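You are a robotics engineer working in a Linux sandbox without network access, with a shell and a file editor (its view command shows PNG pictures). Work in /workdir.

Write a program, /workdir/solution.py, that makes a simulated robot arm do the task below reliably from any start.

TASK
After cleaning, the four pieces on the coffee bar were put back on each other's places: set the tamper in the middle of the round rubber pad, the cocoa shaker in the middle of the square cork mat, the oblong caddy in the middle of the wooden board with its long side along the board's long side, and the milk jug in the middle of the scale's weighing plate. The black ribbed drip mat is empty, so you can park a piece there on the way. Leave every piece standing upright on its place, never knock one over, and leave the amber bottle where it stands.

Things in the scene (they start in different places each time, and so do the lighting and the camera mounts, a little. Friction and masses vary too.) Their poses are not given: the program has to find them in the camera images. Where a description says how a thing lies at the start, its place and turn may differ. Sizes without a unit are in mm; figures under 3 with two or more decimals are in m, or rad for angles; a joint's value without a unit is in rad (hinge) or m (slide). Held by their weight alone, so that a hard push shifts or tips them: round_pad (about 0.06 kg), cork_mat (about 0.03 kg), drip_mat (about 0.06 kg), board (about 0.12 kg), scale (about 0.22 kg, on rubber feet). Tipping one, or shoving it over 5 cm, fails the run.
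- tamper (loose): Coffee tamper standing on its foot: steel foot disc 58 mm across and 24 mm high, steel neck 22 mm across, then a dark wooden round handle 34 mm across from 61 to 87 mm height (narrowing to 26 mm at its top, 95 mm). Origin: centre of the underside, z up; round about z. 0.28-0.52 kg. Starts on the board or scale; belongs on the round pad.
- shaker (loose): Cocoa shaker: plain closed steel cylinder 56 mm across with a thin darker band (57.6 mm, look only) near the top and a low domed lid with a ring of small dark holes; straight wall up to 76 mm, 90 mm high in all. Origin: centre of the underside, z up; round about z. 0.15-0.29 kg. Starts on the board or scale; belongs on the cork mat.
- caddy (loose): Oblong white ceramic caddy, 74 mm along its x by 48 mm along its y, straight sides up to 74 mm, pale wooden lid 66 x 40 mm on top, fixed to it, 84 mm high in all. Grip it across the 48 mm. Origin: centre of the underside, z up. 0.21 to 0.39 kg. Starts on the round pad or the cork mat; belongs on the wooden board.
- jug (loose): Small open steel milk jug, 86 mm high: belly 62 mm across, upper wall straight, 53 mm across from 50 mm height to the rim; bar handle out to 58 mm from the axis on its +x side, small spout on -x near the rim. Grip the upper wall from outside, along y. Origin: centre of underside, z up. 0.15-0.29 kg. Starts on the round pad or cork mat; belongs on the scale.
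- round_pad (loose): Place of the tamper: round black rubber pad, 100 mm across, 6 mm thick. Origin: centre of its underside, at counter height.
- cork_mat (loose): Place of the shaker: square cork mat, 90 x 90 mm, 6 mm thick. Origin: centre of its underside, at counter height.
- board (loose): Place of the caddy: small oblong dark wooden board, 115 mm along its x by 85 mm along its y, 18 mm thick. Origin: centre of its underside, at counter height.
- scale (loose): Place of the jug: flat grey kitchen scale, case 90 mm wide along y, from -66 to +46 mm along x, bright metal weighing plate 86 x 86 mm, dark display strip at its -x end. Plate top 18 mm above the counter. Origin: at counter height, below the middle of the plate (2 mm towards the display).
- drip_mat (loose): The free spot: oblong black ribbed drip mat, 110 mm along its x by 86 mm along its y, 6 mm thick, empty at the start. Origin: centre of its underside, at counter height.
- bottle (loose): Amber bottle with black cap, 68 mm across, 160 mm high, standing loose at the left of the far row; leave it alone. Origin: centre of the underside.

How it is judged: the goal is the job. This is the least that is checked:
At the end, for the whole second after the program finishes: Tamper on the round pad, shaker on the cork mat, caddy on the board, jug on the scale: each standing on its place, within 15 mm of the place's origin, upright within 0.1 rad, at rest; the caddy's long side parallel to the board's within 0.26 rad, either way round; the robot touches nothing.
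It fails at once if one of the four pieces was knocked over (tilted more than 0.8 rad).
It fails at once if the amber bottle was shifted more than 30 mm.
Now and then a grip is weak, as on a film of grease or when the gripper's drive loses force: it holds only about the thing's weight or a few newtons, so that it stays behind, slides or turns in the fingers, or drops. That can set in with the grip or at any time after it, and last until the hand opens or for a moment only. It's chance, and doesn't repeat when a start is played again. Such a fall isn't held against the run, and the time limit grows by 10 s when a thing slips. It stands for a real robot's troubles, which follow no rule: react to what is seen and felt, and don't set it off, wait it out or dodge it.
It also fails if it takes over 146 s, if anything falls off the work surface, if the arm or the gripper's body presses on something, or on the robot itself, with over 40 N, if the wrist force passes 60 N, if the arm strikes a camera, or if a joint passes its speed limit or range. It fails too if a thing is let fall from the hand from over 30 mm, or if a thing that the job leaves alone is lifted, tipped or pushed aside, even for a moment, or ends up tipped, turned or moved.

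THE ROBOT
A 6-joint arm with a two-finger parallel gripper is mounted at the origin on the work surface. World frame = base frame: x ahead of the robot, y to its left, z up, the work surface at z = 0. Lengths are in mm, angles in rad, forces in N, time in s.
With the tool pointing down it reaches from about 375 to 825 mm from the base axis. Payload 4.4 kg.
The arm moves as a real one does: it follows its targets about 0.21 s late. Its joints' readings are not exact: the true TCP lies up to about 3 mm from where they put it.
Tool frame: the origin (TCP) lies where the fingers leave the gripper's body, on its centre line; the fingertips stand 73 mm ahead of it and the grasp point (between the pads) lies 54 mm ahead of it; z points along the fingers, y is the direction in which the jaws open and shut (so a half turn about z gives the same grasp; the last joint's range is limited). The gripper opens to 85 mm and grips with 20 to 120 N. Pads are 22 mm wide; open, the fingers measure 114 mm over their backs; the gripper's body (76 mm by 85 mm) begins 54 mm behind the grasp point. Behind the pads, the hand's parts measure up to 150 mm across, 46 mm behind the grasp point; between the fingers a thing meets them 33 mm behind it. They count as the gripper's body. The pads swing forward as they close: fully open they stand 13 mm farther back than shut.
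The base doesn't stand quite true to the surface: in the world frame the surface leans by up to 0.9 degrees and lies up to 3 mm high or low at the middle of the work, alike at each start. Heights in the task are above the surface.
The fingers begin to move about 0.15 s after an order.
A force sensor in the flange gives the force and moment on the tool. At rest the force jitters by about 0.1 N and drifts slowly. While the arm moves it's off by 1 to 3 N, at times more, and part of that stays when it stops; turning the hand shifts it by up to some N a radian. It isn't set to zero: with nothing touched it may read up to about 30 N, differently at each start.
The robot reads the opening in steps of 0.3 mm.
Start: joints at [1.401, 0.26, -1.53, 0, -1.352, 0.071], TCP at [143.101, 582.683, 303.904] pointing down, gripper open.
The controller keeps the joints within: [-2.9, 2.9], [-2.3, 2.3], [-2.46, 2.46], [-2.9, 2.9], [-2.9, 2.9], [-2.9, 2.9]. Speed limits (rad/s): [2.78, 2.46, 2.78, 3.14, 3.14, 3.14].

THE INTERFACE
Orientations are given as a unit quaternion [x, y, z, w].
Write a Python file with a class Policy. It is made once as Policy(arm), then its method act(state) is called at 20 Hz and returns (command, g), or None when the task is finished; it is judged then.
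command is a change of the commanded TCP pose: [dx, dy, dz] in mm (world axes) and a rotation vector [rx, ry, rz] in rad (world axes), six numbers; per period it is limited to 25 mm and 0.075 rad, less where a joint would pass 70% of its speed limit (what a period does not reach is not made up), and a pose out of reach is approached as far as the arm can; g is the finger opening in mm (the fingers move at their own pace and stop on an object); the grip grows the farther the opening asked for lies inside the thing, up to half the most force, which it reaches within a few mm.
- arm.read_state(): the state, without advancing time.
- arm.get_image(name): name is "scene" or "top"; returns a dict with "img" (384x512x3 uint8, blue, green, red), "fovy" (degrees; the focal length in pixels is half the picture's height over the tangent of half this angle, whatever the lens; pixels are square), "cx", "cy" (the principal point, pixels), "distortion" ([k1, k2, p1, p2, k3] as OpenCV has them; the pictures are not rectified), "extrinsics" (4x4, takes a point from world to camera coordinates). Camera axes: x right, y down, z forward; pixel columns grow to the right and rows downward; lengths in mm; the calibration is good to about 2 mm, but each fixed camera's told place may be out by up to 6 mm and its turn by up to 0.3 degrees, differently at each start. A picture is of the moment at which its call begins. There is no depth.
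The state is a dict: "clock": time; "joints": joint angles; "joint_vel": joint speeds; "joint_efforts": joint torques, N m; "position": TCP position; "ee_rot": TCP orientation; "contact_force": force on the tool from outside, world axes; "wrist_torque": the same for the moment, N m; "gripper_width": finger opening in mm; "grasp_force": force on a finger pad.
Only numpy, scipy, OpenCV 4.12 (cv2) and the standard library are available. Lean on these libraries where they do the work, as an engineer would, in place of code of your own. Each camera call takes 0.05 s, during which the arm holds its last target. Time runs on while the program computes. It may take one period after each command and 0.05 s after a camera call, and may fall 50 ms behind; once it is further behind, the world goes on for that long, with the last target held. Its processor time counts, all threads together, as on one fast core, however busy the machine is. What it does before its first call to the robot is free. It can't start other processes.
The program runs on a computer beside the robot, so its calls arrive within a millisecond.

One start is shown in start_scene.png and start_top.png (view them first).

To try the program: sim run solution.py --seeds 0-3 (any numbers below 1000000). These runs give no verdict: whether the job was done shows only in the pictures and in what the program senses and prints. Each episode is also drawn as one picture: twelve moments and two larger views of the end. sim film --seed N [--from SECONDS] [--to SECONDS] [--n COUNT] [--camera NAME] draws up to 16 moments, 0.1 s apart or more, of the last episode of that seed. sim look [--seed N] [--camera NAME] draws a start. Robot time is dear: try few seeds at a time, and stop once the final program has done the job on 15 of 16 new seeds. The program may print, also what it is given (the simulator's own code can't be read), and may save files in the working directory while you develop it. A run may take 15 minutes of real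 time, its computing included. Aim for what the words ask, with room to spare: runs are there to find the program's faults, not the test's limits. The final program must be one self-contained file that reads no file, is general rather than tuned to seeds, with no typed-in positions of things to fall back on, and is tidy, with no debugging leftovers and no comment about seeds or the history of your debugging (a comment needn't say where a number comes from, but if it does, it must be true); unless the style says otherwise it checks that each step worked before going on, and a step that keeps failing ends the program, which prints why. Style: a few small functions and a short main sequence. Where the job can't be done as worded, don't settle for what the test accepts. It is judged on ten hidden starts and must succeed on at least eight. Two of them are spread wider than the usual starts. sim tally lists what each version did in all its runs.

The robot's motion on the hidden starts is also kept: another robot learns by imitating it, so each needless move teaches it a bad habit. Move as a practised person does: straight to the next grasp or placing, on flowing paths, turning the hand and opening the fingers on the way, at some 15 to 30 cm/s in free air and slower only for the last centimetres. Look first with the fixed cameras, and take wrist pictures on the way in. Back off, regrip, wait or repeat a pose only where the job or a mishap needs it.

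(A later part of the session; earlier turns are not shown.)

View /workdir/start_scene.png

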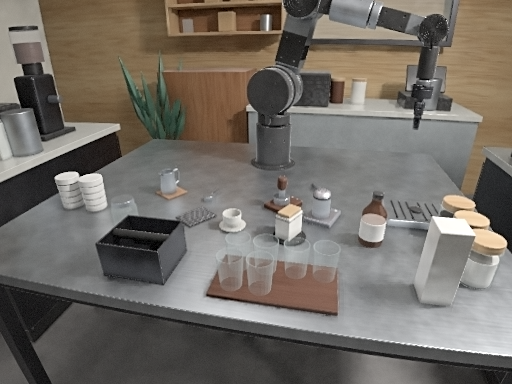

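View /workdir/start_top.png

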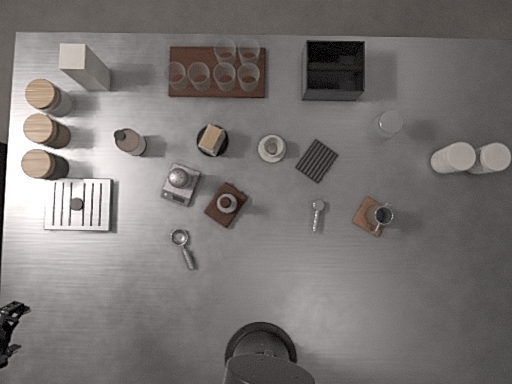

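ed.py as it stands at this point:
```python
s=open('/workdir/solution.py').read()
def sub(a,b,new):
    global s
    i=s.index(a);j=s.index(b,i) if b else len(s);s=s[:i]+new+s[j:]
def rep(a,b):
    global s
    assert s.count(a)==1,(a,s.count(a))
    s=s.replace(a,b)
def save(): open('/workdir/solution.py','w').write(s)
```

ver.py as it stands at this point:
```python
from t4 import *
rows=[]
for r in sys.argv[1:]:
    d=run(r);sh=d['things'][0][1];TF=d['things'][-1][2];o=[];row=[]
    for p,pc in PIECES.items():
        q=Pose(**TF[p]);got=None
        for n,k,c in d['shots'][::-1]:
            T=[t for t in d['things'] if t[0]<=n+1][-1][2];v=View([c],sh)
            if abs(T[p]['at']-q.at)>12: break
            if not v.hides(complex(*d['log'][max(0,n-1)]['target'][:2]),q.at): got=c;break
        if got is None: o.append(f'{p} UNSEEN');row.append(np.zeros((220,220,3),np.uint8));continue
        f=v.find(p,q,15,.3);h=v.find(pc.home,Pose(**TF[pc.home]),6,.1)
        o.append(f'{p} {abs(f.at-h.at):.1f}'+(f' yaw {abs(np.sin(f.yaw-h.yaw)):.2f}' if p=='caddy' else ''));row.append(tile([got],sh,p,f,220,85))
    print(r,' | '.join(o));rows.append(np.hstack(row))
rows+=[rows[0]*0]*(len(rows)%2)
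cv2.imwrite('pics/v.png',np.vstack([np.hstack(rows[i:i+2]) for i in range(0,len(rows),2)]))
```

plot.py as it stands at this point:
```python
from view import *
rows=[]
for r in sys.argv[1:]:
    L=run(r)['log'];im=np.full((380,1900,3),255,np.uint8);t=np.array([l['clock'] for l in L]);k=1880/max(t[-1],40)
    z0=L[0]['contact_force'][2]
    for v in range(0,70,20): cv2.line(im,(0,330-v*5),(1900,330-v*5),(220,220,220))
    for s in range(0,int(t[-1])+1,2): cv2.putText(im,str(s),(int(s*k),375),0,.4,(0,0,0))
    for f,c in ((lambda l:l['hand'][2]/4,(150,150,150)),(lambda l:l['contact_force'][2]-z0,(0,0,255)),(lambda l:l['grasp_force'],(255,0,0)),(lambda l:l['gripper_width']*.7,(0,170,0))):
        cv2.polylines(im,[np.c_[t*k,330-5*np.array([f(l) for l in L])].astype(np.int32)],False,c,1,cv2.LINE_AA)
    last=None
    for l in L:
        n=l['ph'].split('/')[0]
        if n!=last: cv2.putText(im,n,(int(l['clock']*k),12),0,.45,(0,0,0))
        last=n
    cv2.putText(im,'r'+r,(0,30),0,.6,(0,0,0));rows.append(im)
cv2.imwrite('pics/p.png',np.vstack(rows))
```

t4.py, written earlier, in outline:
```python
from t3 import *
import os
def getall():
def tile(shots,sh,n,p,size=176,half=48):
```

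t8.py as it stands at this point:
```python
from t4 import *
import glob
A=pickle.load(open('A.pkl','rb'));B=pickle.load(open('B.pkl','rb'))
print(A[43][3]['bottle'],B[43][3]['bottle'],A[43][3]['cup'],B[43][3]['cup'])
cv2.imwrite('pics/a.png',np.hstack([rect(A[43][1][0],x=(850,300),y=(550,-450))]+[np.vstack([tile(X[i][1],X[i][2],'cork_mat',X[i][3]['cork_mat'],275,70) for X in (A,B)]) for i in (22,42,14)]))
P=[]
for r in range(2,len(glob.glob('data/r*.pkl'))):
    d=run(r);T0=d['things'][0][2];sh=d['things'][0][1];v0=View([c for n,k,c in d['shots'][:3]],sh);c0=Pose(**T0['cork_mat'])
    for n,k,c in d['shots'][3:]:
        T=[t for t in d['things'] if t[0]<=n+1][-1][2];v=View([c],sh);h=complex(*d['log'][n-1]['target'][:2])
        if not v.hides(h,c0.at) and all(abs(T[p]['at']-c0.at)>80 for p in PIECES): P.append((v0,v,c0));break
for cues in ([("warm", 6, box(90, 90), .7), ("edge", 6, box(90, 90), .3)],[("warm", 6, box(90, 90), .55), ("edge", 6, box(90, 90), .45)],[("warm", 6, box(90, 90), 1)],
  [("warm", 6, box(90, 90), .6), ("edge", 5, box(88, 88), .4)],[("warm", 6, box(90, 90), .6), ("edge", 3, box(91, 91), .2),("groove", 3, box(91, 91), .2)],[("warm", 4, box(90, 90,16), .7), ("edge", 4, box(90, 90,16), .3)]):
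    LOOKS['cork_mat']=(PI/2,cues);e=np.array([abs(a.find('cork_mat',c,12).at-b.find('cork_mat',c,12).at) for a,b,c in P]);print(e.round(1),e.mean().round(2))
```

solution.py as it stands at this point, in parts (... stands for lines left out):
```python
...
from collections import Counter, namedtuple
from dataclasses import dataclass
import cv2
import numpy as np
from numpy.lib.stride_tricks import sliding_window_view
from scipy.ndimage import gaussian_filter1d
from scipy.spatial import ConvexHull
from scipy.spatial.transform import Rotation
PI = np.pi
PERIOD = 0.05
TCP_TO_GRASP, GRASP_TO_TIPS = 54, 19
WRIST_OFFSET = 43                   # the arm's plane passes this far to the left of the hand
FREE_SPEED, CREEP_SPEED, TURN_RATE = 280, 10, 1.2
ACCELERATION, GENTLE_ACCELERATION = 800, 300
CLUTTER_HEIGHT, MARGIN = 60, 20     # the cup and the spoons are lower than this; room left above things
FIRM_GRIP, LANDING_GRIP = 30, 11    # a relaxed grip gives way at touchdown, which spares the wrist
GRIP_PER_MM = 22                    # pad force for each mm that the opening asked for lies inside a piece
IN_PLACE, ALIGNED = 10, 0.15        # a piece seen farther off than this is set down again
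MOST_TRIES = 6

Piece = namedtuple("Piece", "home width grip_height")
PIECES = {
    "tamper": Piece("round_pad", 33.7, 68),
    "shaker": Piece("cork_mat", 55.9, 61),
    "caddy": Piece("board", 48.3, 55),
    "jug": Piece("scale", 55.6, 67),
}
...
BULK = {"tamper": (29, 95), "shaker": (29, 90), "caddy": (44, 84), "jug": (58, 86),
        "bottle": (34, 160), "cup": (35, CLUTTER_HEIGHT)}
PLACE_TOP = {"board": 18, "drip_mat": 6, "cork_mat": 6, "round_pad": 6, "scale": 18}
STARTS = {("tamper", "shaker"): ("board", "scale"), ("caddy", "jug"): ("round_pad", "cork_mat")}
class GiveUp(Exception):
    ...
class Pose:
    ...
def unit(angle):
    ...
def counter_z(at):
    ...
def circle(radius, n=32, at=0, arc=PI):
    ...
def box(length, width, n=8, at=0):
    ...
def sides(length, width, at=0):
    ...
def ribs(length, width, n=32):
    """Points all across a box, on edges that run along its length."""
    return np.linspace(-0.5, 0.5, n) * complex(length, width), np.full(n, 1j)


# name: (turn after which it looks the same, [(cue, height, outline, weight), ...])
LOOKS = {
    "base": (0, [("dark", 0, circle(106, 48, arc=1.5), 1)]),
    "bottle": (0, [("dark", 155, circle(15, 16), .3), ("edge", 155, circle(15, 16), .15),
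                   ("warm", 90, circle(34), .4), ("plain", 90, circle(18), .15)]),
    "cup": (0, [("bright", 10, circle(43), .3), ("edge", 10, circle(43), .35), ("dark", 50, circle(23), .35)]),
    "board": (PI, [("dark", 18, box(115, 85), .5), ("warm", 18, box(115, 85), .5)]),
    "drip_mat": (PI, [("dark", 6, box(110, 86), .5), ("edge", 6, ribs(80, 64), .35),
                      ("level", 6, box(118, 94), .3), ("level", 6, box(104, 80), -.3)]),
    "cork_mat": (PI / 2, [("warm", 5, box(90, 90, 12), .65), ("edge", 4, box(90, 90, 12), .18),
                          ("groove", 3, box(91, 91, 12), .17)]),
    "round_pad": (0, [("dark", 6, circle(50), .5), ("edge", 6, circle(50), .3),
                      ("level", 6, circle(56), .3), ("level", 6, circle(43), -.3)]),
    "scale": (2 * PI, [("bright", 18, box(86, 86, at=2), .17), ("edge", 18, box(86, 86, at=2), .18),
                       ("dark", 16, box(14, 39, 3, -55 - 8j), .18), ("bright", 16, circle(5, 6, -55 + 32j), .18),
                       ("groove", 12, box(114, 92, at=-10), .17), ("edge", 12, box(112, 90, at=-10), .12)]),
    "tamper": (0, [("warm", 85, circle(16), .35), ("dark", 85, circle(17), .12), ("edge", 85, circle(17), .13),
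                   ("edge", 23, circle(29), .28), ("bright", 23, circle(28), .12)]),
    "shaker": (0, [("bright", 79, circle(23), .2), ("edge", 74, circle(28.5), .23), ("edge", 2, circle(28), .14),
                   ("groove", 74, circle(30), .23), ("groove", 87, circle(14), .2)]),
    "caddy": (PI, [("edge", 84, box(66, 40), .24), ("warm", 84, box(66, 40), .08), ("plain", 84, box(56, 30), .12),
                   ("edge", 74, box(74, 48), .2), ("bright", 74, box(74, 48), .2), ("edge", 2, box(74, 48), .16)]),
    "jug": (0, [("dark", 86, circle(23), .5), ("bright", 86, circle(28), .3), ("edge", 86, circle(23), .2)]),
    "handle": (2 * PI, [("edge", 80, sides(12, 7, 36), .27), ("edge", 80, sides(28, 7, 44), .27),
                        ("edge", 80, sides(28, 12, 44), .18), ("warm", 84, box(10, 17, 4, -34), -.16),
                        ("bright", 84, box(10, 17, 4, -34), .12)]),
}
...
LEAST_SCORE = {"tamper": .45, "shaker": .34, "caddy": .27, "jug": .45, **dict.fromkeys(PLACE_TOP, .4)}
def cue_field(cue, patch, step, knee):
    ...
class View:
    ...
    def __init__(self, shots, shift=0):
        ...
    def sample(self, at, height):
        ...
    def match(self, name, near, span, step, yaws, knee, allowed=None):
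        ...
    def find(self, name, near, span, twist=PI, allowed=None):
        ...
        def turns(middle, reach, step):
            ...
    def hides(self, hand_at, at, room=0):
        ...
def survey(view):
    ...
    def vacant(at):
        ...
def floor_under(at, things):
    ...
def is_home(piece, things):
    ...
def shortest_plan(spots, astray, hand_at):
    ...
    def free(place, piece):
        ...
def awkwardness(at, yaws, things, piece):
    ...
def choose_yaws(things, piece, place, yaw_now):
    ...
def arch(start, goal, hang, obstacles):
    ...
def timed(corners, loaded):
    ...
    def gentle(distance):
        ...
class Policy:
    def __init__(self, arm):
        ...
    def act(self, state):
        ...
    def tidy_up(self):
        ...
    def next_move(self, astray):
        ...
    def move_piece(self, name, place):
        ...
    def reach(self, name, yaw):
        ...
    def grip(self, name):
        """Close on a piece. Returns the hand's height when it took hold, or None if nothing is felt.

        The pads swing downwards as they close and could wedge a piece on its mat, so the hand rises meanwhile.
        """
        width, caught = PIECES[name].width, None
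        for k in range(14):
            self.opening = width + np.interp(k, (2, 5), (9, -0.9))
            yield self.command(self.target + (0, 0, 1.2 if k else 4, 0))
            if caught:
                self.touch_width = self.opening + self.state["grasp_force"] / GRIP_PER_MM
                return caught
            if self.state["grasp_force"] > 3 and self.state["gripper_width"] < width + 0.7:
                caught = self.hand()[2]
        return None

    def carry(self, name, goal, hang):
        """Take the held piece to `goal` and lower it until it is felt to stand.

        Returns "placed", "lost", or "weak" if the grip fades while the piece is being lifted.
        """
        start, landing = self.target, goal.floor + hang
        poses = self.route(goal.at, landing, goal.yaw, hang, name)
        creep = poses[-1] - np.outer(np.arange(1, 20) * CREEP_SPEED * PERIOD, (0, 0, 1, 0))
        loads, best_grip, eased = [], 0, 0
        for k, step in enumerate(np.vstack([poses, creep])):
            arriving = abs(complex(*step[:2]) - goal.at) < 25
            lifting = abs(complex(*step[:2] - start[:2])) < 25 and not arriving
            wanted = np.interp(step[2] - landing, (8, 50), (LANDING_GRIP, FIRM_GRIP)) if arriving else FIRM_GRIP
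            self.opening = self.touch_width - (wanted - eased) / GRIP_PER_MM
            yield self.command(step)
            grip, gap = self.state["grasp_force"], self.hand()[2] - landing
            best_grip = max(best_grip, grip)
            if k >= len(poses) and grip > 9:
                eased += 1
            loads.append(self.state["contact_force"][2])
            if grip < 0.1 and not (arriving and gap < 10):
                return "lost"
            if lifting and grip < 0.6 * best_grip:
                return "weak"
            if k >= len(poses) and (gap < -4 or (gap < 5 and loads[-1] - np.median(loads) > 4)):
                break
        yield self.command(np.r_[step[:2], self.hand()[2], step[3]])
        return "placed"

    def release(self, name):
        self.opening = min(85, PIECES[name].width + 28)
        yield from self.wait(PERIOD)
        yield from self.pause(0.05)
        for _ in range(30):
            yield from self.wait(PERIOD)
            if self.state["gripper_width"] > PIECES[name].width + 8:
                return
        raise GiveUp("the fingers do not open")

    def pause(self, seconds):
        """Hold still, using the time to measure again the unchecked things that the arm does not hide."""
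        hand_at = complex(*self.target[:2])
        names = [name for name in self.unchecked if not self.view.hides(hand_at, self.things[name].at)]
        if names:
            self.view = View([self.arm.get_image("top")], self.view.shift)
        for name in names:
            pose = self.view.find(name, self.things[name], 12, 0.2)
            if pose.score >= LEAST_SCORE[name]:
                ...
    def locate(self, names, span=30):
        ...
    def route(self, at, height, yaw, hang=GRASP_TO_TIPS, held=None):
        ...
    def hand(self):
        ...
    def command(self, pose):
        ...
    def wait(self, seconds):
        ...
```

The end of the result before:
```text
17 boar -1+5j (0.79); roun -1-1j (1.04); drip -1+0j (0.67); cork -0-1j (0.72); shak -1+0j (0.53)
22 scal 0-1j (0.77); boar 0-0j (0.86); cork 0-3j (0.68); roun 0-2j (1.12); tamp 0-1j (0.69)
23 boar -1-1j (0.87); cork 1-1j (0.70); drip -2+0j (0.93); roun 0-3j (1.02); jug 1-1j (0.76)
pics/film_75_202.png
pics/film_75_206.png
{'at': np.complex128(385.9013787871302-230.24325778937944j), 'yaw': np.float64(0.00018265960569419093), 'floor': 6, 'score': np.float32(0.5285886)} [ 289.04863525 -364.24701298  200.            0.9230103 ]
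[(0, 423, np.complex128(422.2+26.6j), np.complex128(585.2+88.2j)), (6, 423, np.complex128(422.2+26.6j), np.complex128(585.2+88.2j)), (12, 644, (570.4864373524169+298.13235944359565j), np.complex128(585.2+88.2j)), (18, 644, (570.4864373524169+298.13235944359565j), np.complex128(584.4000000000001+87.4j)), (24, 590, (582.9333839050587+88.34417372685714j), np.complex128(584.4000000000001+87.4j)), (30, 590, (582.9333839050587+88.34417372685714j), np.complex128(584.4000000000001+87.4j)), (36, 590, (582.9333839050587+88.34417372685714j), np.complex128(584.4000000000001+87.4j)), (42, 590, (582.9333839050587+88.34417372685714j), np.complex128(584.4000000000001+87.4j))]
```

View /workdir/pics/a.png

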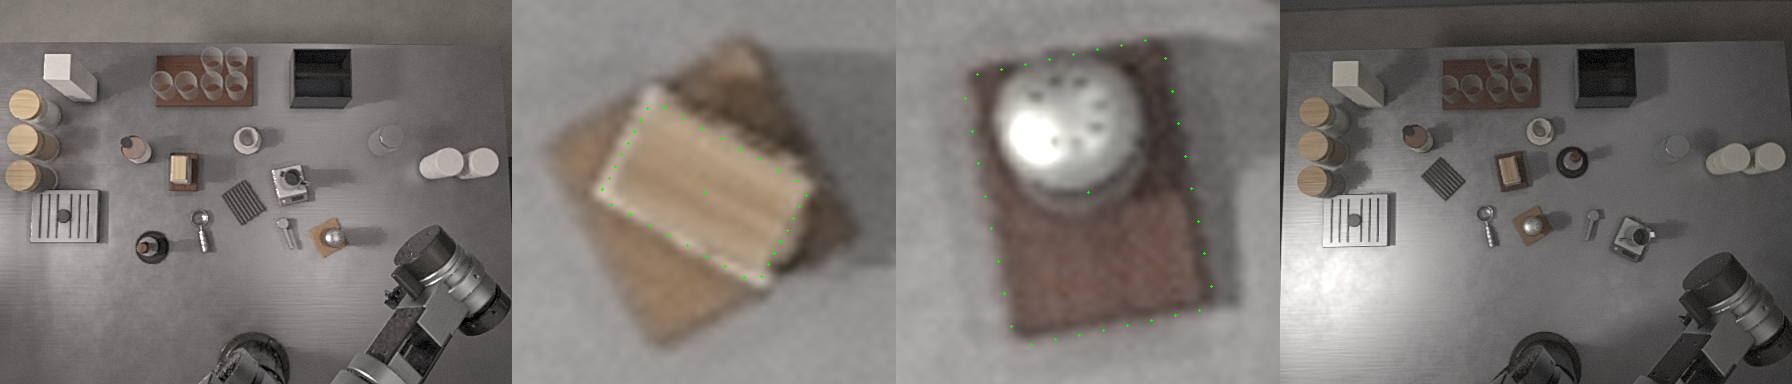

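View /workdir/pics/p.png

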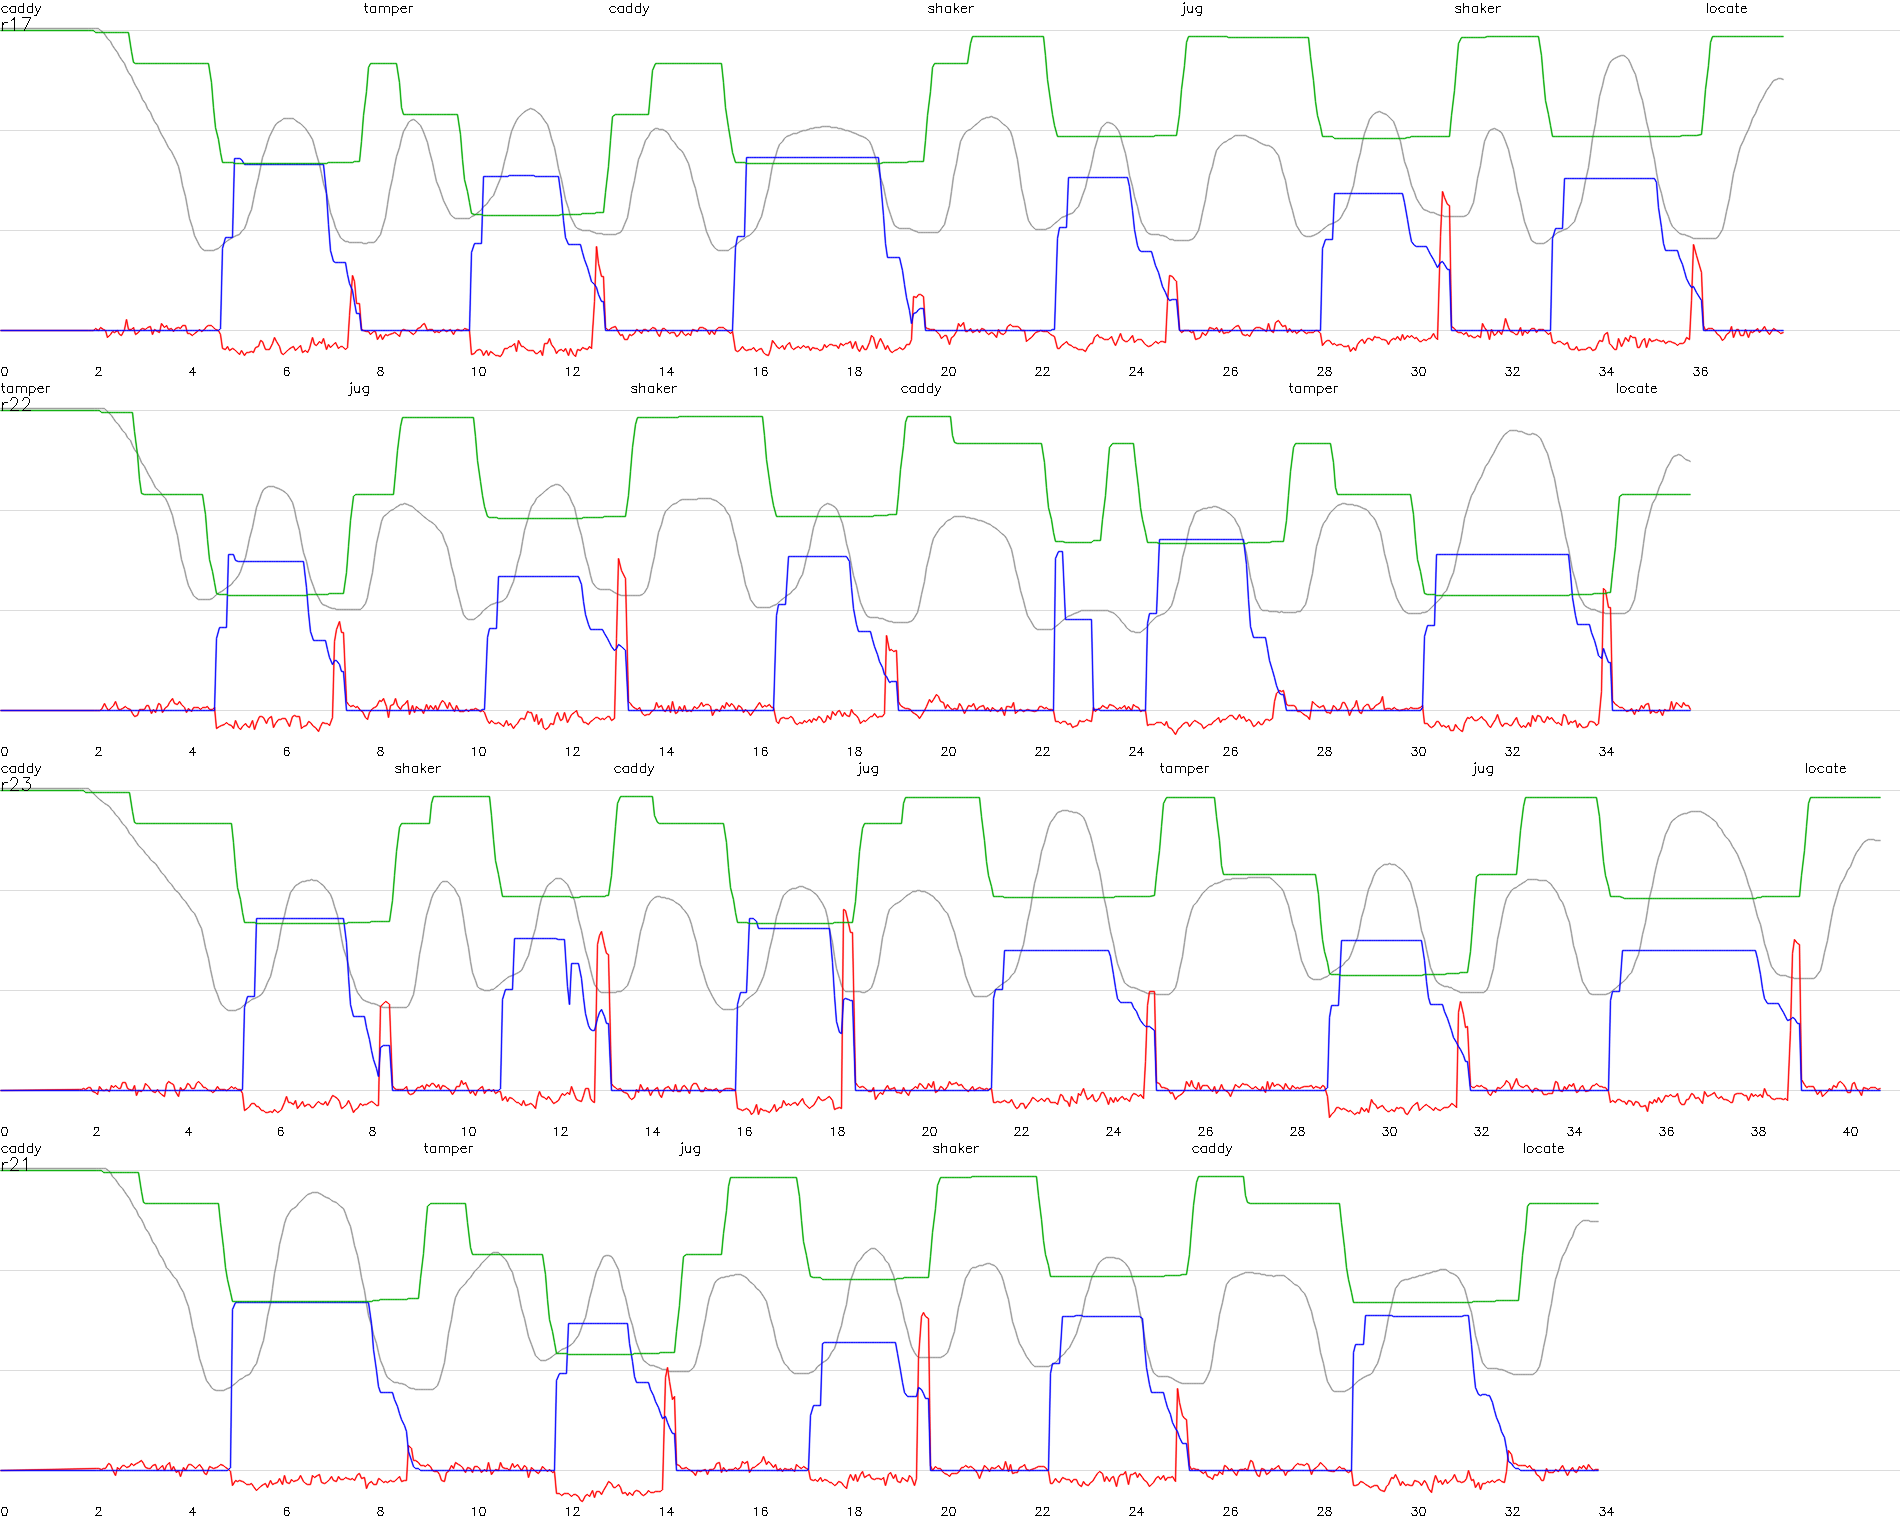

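```bash
cd /workdir; python3 - <<'E'
from ed import *
sub('GRIP_PER_MM = ','IN_PLACE, ALI','')
sub('Piece = named','# Radius','''# Width as the fingers read it, and pad force for each mm that the opening asked for lies inside it.
Piece = namedtuple("Piece", "home grip_height width stiffness")
PIECES = {
    "tamper": Piece("round_pad", 68, 33.7, 18),
    "shaker": Piece("cork_mat", 61, 55.9, 20),
    "caddy": Piece("board", 55, 48.3, 26),
    "jug": Piece("scale", 67, 55.6, 14),
}
''')
rep('''            if caught:
                self.touch_width = self.opening + self.state["grasp_force"] / GRIP_PER_MM
''','''            if caught:
''')
rep('''[("dark", 18, box(115, 85), .5), ("warm", 18, box(115, 85), .5)]''','''[("dark", 10, box(116, 86), .5), ("warm", 10, box(116, 86), .5)]''')
sub('    def carry','    def release','''    def carry(self, name, goal, hang):
        """Take the held piece to `goal` and set it down.

        Returns "placed", "lost", or "weak" if the grip fades while the piece is being lifted.
        """
        start, landing = complex(*self.target[:2]), goal.floor + hang
        poses = self.route(goal.at, landing, goal.yaw, hang, name)
        arrival = np.argmax(abs(poses[:, 0] + 1j * poses[:, 1] - goal.at) < 25)
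        best_grip = self.state["grasp_force"]
        if arrival:
            self.opening -= (FIRM_GRIP - best_grip) / PIECES[name].stiffness
        for step in poses[:arrival]:
            yield self.command(step)
            grip = self.state["grasp_force"]
            best_grip = max(best_grip, grip)
            if grip < NO_GRIP:
                return "lost"
            if grip < 0.6 * best_grip and abs(complex(*step[:2]) - start) < 25:
                return "weak"
        return (yield from self.set_down(PIECES[name], poses[arrival:]))

    def set_down(self, piece, poses):
        """Follow the last poses, relaxing the grip, then creep on until the piece is felt to stand."""
        landing, opening = poses[-1][2], self.opening
        spare_grip = max(self.state["grasp_force"] - LANDING_GRIP, 0)
        creep = poses[-1] - np.outer(np.arange(1, 20) * CREEP_SPEED * PERIOD, (0, 0, 1, 0))
        loads = []
        for step in np.vstack([poses, creep]):
            self.opening = opening + np.interp(step[2] - landing, (8, 50), (spare_grip, 0)) / piece.stiffness
            yield self.command(step)
            grip, gap = self.state["grasp_force"], self.hand()[2] - landing
            loads.append(self.state["contact_force"][2])
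            if grip < NO_GRIP and gap > 10:
                return "lost"
            if step[2] < landing:
                if gap < -4 or (gap < 5 and loads[-1] - np.median(loads) > 4):
                    break
                if grip > LANDING_GRIP:
                    spare_grip += 0.8
        yield self.command(np.r_[step[:2], self.hand()[2], step[3]])
        return "placed"

''')
rep("IN_PLACE, ALIGNED =","NO_GRIP = 0.1\nIN_PLACE, ALIGNED =")
save()
E
(cat solution.py; echo EXTRA=0; cat tail.py) > dev.py; sim run dev.py --seeds 300-303 | grep -v -E "drawn|printed"; python3 ver.py $(seq 25 28); python3 plot.py $(seq 25 28)
```

View /workdir/pics/p.png

```text
seed 300: ran (37.47 s, 1.92 s of it while the program computed)
  peaks (forces smoothed over 0.04 s; joint_speed as a share of its limit): {'wrist_N': 28.47, 'joint_speed': 0.3}
    log 28
seed 301: ran (37.33 s, 1.93 s of it while the program computed)
  peaks (forces smoothed over 0.04 s; joint_speed as a share of its limit): {'wrist_N': 35.62, 'joint_speed': 0.24}
    log 25
seed 302: ran (34.76 s, 1.81 s of it while the program computed)
  peaks (forces smoothed over 0.04 s; joint_speed as a share of its limit): {'wrist_N': 37.27, 'joint_speed': 0.29}
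    log 26
seed 303: ran (37.56 s, 1.81 s of it while the program computed)
  peaks (forces smoothed over 0.04 s; joint_speed as a share of its limit): {'wrist_N': 28.56, 'joint_speed': 0.3}
    log 27
4 run
25 tamper 2.5 | shaker 5.0 | caddy 1.5 yaw 0.02 | jug 5.9
26 tamper 5.8 | shaker 2.4 | caddy 2.5 yaw 0.05 | jug 3.6
27 tamper 4.1 | shaker 4.7 | caddy 10.7 yaw 0.12 | jug 0.4
28 tamper 2.6 | shaker 2.0 | caddy 1.9 yaw 0.02 | jug 1.3
```

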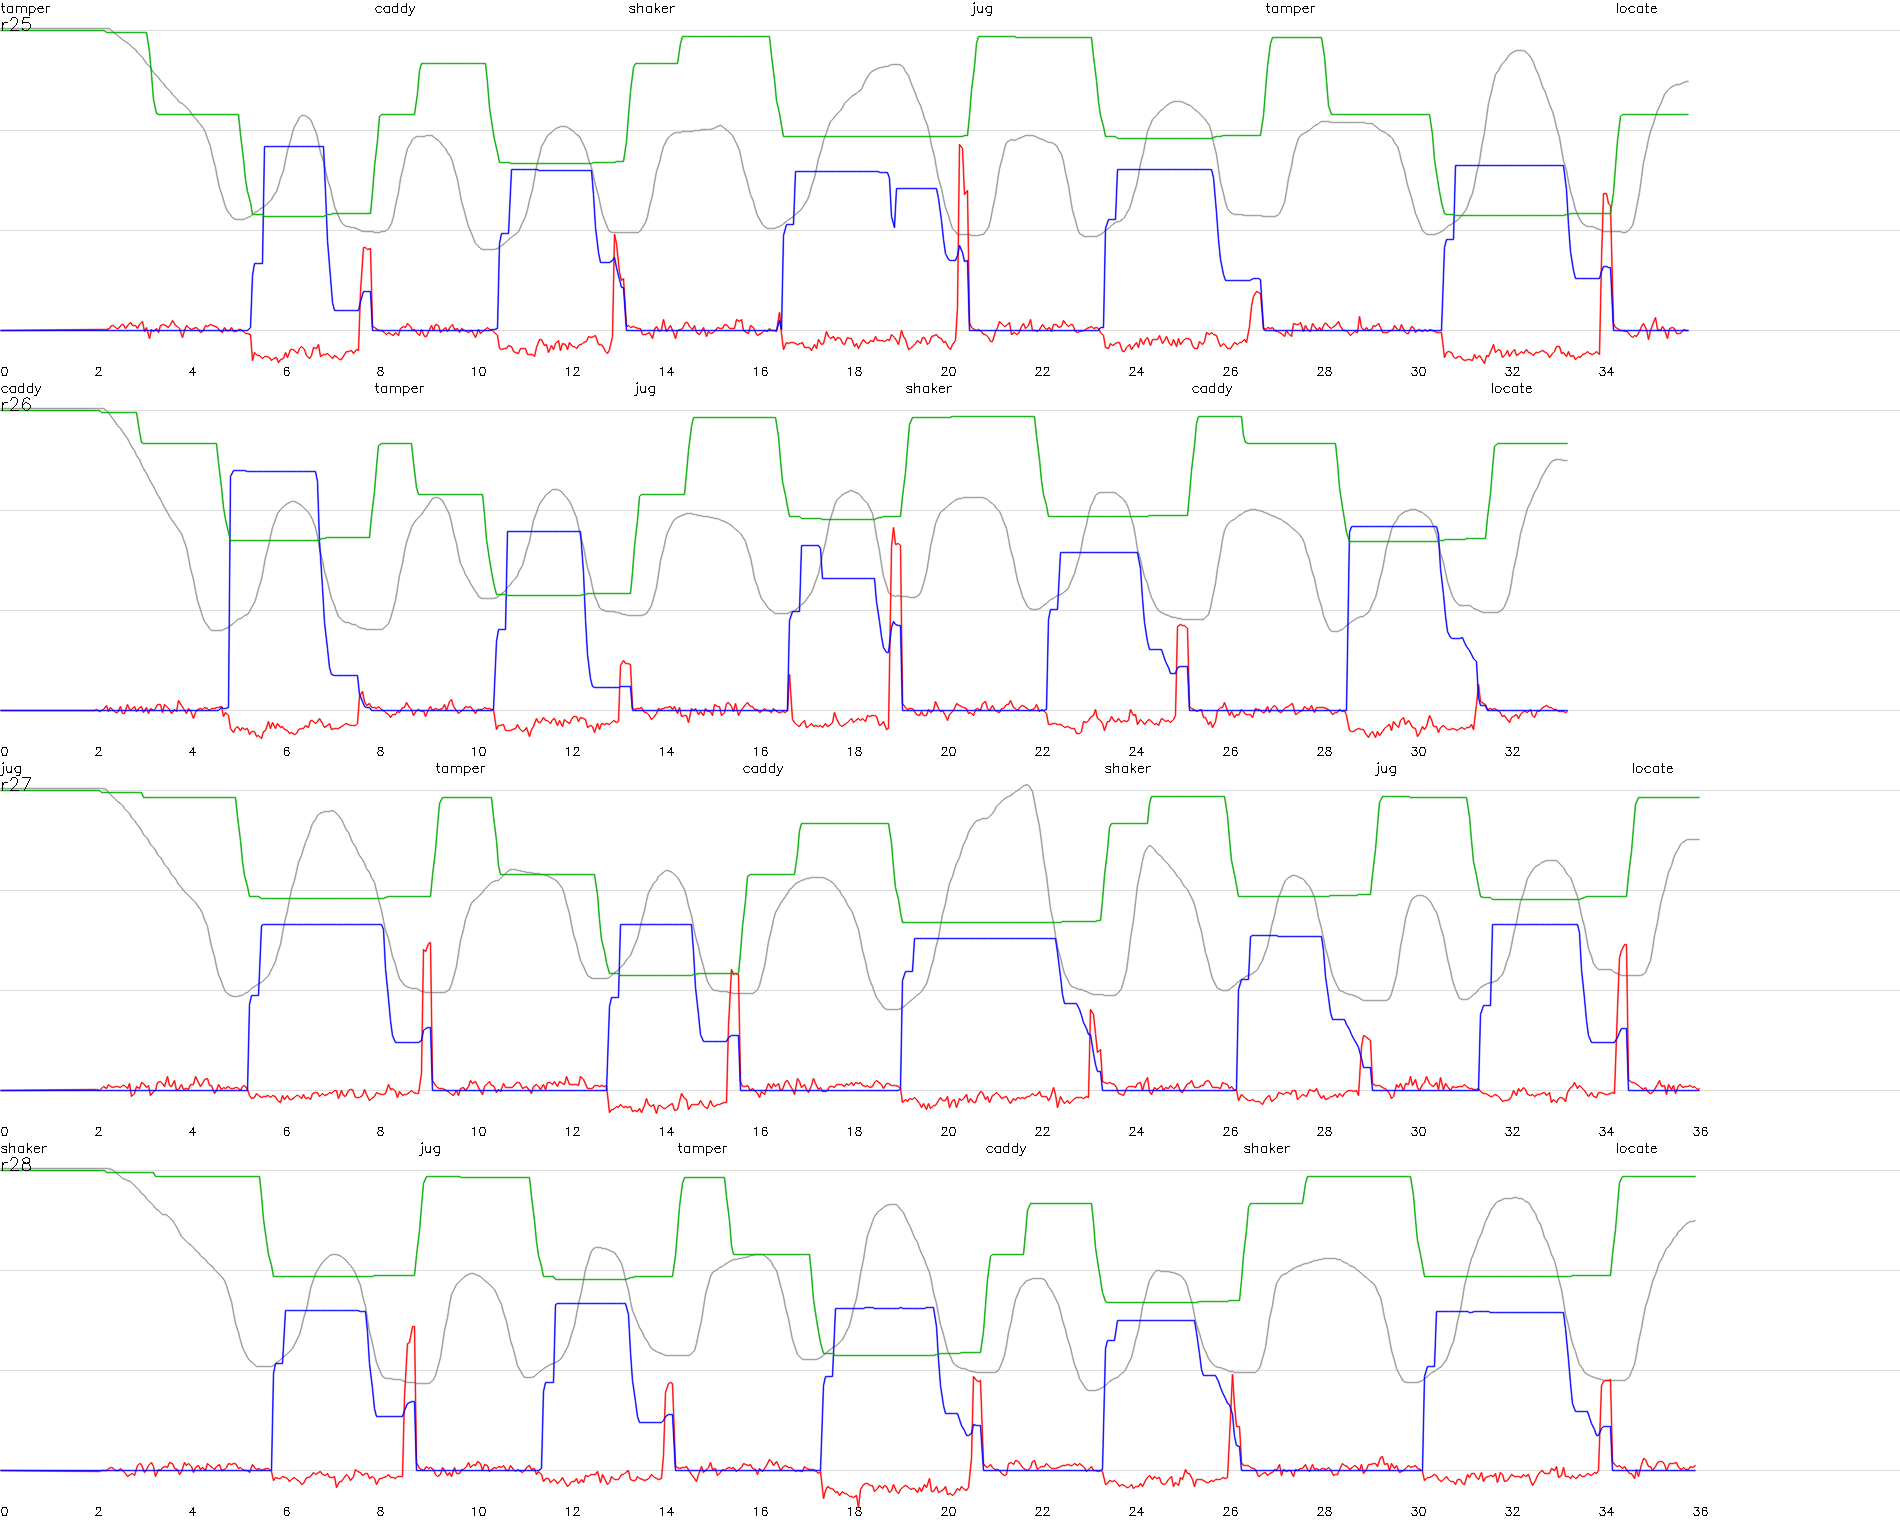

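```bash
cd /workdir; cat > t9.py <<'E'
from t4 import *
rows=[]
for r in sys.argv[1:]:
    d=run(r);T=d['things'][0][2];sh=d['things'][0][1];S=[c for n,k,c in d['shots'][:3]];TF=d['things'][-1][2];c=d['shots'][-1][2];v=View([c],sh)
    f=v.find('caddy',Pose(**TF['caddy']),15,.3);b=v.find('board',Pose(**TF['board']),10,.2)
    print(T['board'],TF['board'],b,TF['caddy'],f,sep='\n')
    rows.append(np.hstack([tile(S,sh,'caddy',Pose(**T['caddy']),384,70),tile(S,sh,'board',Pose(**T['board']),384,80),tile([c],sh,'board',Pose(**TF['board']),384,80),tile([c],sh,'board',b,384,80),tile([c],sh,'caddy',f,384,80)]))
cv2.imwrite('pics/a.png',np.vstack(rows))
E
python3 t9.py 27 23 | sed 's/np.[a-z0-9]*//g'
```

View /workdir/pics/a.png

```text
{'at': (623+257.6j), 'yaw': (0.024), 'floor': 0.0, 'score': (0.82077026)}
{'at': (623+258.40000000000003j), 'yaw': (0.048), 'floor': 0.0, 'score': (0.7089802)}
Pose(at=(632.8+265.40000000000003j), yaw=(-0.03053292519943293), floor=0.0, score=(0.37581587))
{'at': (623.6462605640603+258.95506974088767j), 'yaw': (0.02394611895791321), 'floor': 18, 'score': 0.0}
Pose(at=(629.6462605640603+259.85506974088764j), yaw=(-5.3881042086791064e-05), floor=18, score=(0.33793372))
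{'at': (585.2+88.2j), 'yaw': (0.19853292519943294), 'floor': 0.0, 'score': (0.8447033)}
{'at': (584.4000000000001+87.4j), 'yaw': (0.19853292519943294), 'floor': 0.0, 'score': (0.8679431)}
Pose(at=(589.6000000000001+88.10000000000001j), yaw=(0.15053292519943295), floor=0.0, score=(0.880811))
{'at': (582.9333839050587+88.34417372685714j), 'yaw': (0.20082623517185438), 'floor': 18, 'score': 0.0}
Pose(at=(580.6333839050587+90.64417372685713j), yaw=(0.22482623517185438), floor=18, score=(0.66386604))
```

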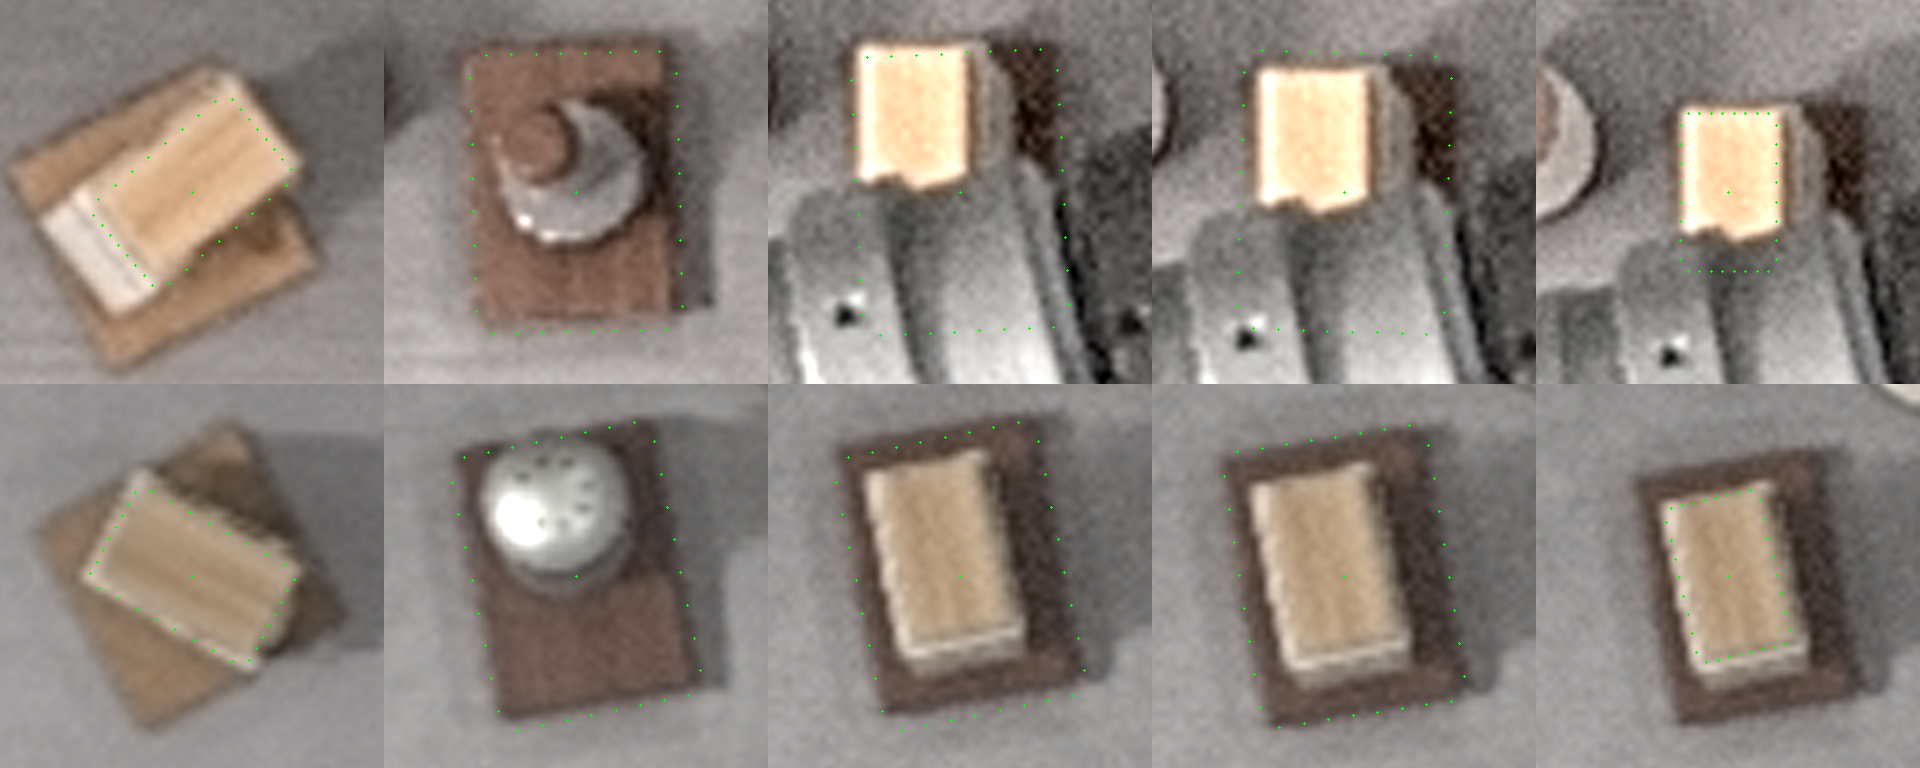

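```bash
cd /workdir; export OMP_NUM_THREADS=1; cat > t10.py <<'E'
from t4 import *
A=pickle.load(open('A.pkl','rb'))[:48]
def f(n,cues):
    LOOKS['x']=(LOOKS[n][0],cues);return np.array([View(s,sh).find('x',T[n],6,.1).at for _,s,sh,T in A])
def st(k,d): print(k,f'mean {d.mean():.1f} sd {d.real.std():.1f} {d.imag.std():.1f} max {abs(d).max():.1f}')
w=f('board',[("warm",12,box(115,85,16),1)]);
for k,c in dict(now=LOOKS['board'][1],dark=[("dark",10,box(116,86),1)],edge=[("edge",18,box(115,85),1)],mix=[("dark",14,box(114,84,12),.35),("warm",12,box(115,85,12),.65)],mix2=[("dark",14,box(112,82,12),.4),("warm",12,box(114,84,12),.6)]).items(): st(k,f('board',c)-w)
st('tamper',f('tamper',[("warm",85,circle(16),1)])-f('tamper',[c for c in LOOKS['tamper'][1] if c[0]!='warm']))
st('cork',f('cork_mat',[("warm",5,box(90,90,12),1)])-f('cork_mat',[("groove",3,box(91,91,12),1),("edge",4,box(90,90,12),1)]))
o=[]
for _,s,sh,T in A[:30]:
    p=T['board'];p=Pose(w[len(o)],p.yaw);o.append(tile(s,sh,'board',p,176,80))
ims=[]
for r in (17,18,19,23,25,26,27,28,20):
    d=run(r);c=d['shots'][-1][2];v=View([c]);h=complex(*d['log'][-1]['target'][:2]);im=c['img'].copy()
    g=np.add.outer(np.arange(200,900,6),1j*np.arange(-700,700,6));m=np.vectorize(lambda a:v.hides(h,a))(g)
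    for a in g[m&~(cv2.erode(m.astype(np.uint8),np.ones((3,3)))>0)]: cv2.circle(im,tuple(proj(c,[a.real,a.imag,10]).astype(int)),1,(0,255,0),-1)
    ims.append(im)
cv2.imwrite('pics/b.png',np.vstack([np.hstack(ims[i:i+3]) for i in (0,3,6)]))
cv2.imwrite('pics/a.png',np.vstack([np.hstack(o[i:i+10]) for i in (0,10,20)]))
E
python3 t10.py
```

View /workdir/pics/b.png

View /workdir/pics/a.png

```text
now mean 0.3-0.5j sd 0.7 1.0 max 5.1
dark mean 0.4-0.8j sd 0.8 1.1 max 6.1
edge mean -0.4-0.5j sd 1.2 1.4 max 5.0
mix mean 0.0-0.6j sd 0.5 0.9 max 4.1
mix2 mean -0.2-1.0j sd 0.7 1.1 max 4.1
tamper mean -0.1-1.2j sd 1.1 1.6 max 8.9
cork mean -0.8-1.3j sd 2.5 2.8 max 9.5
```

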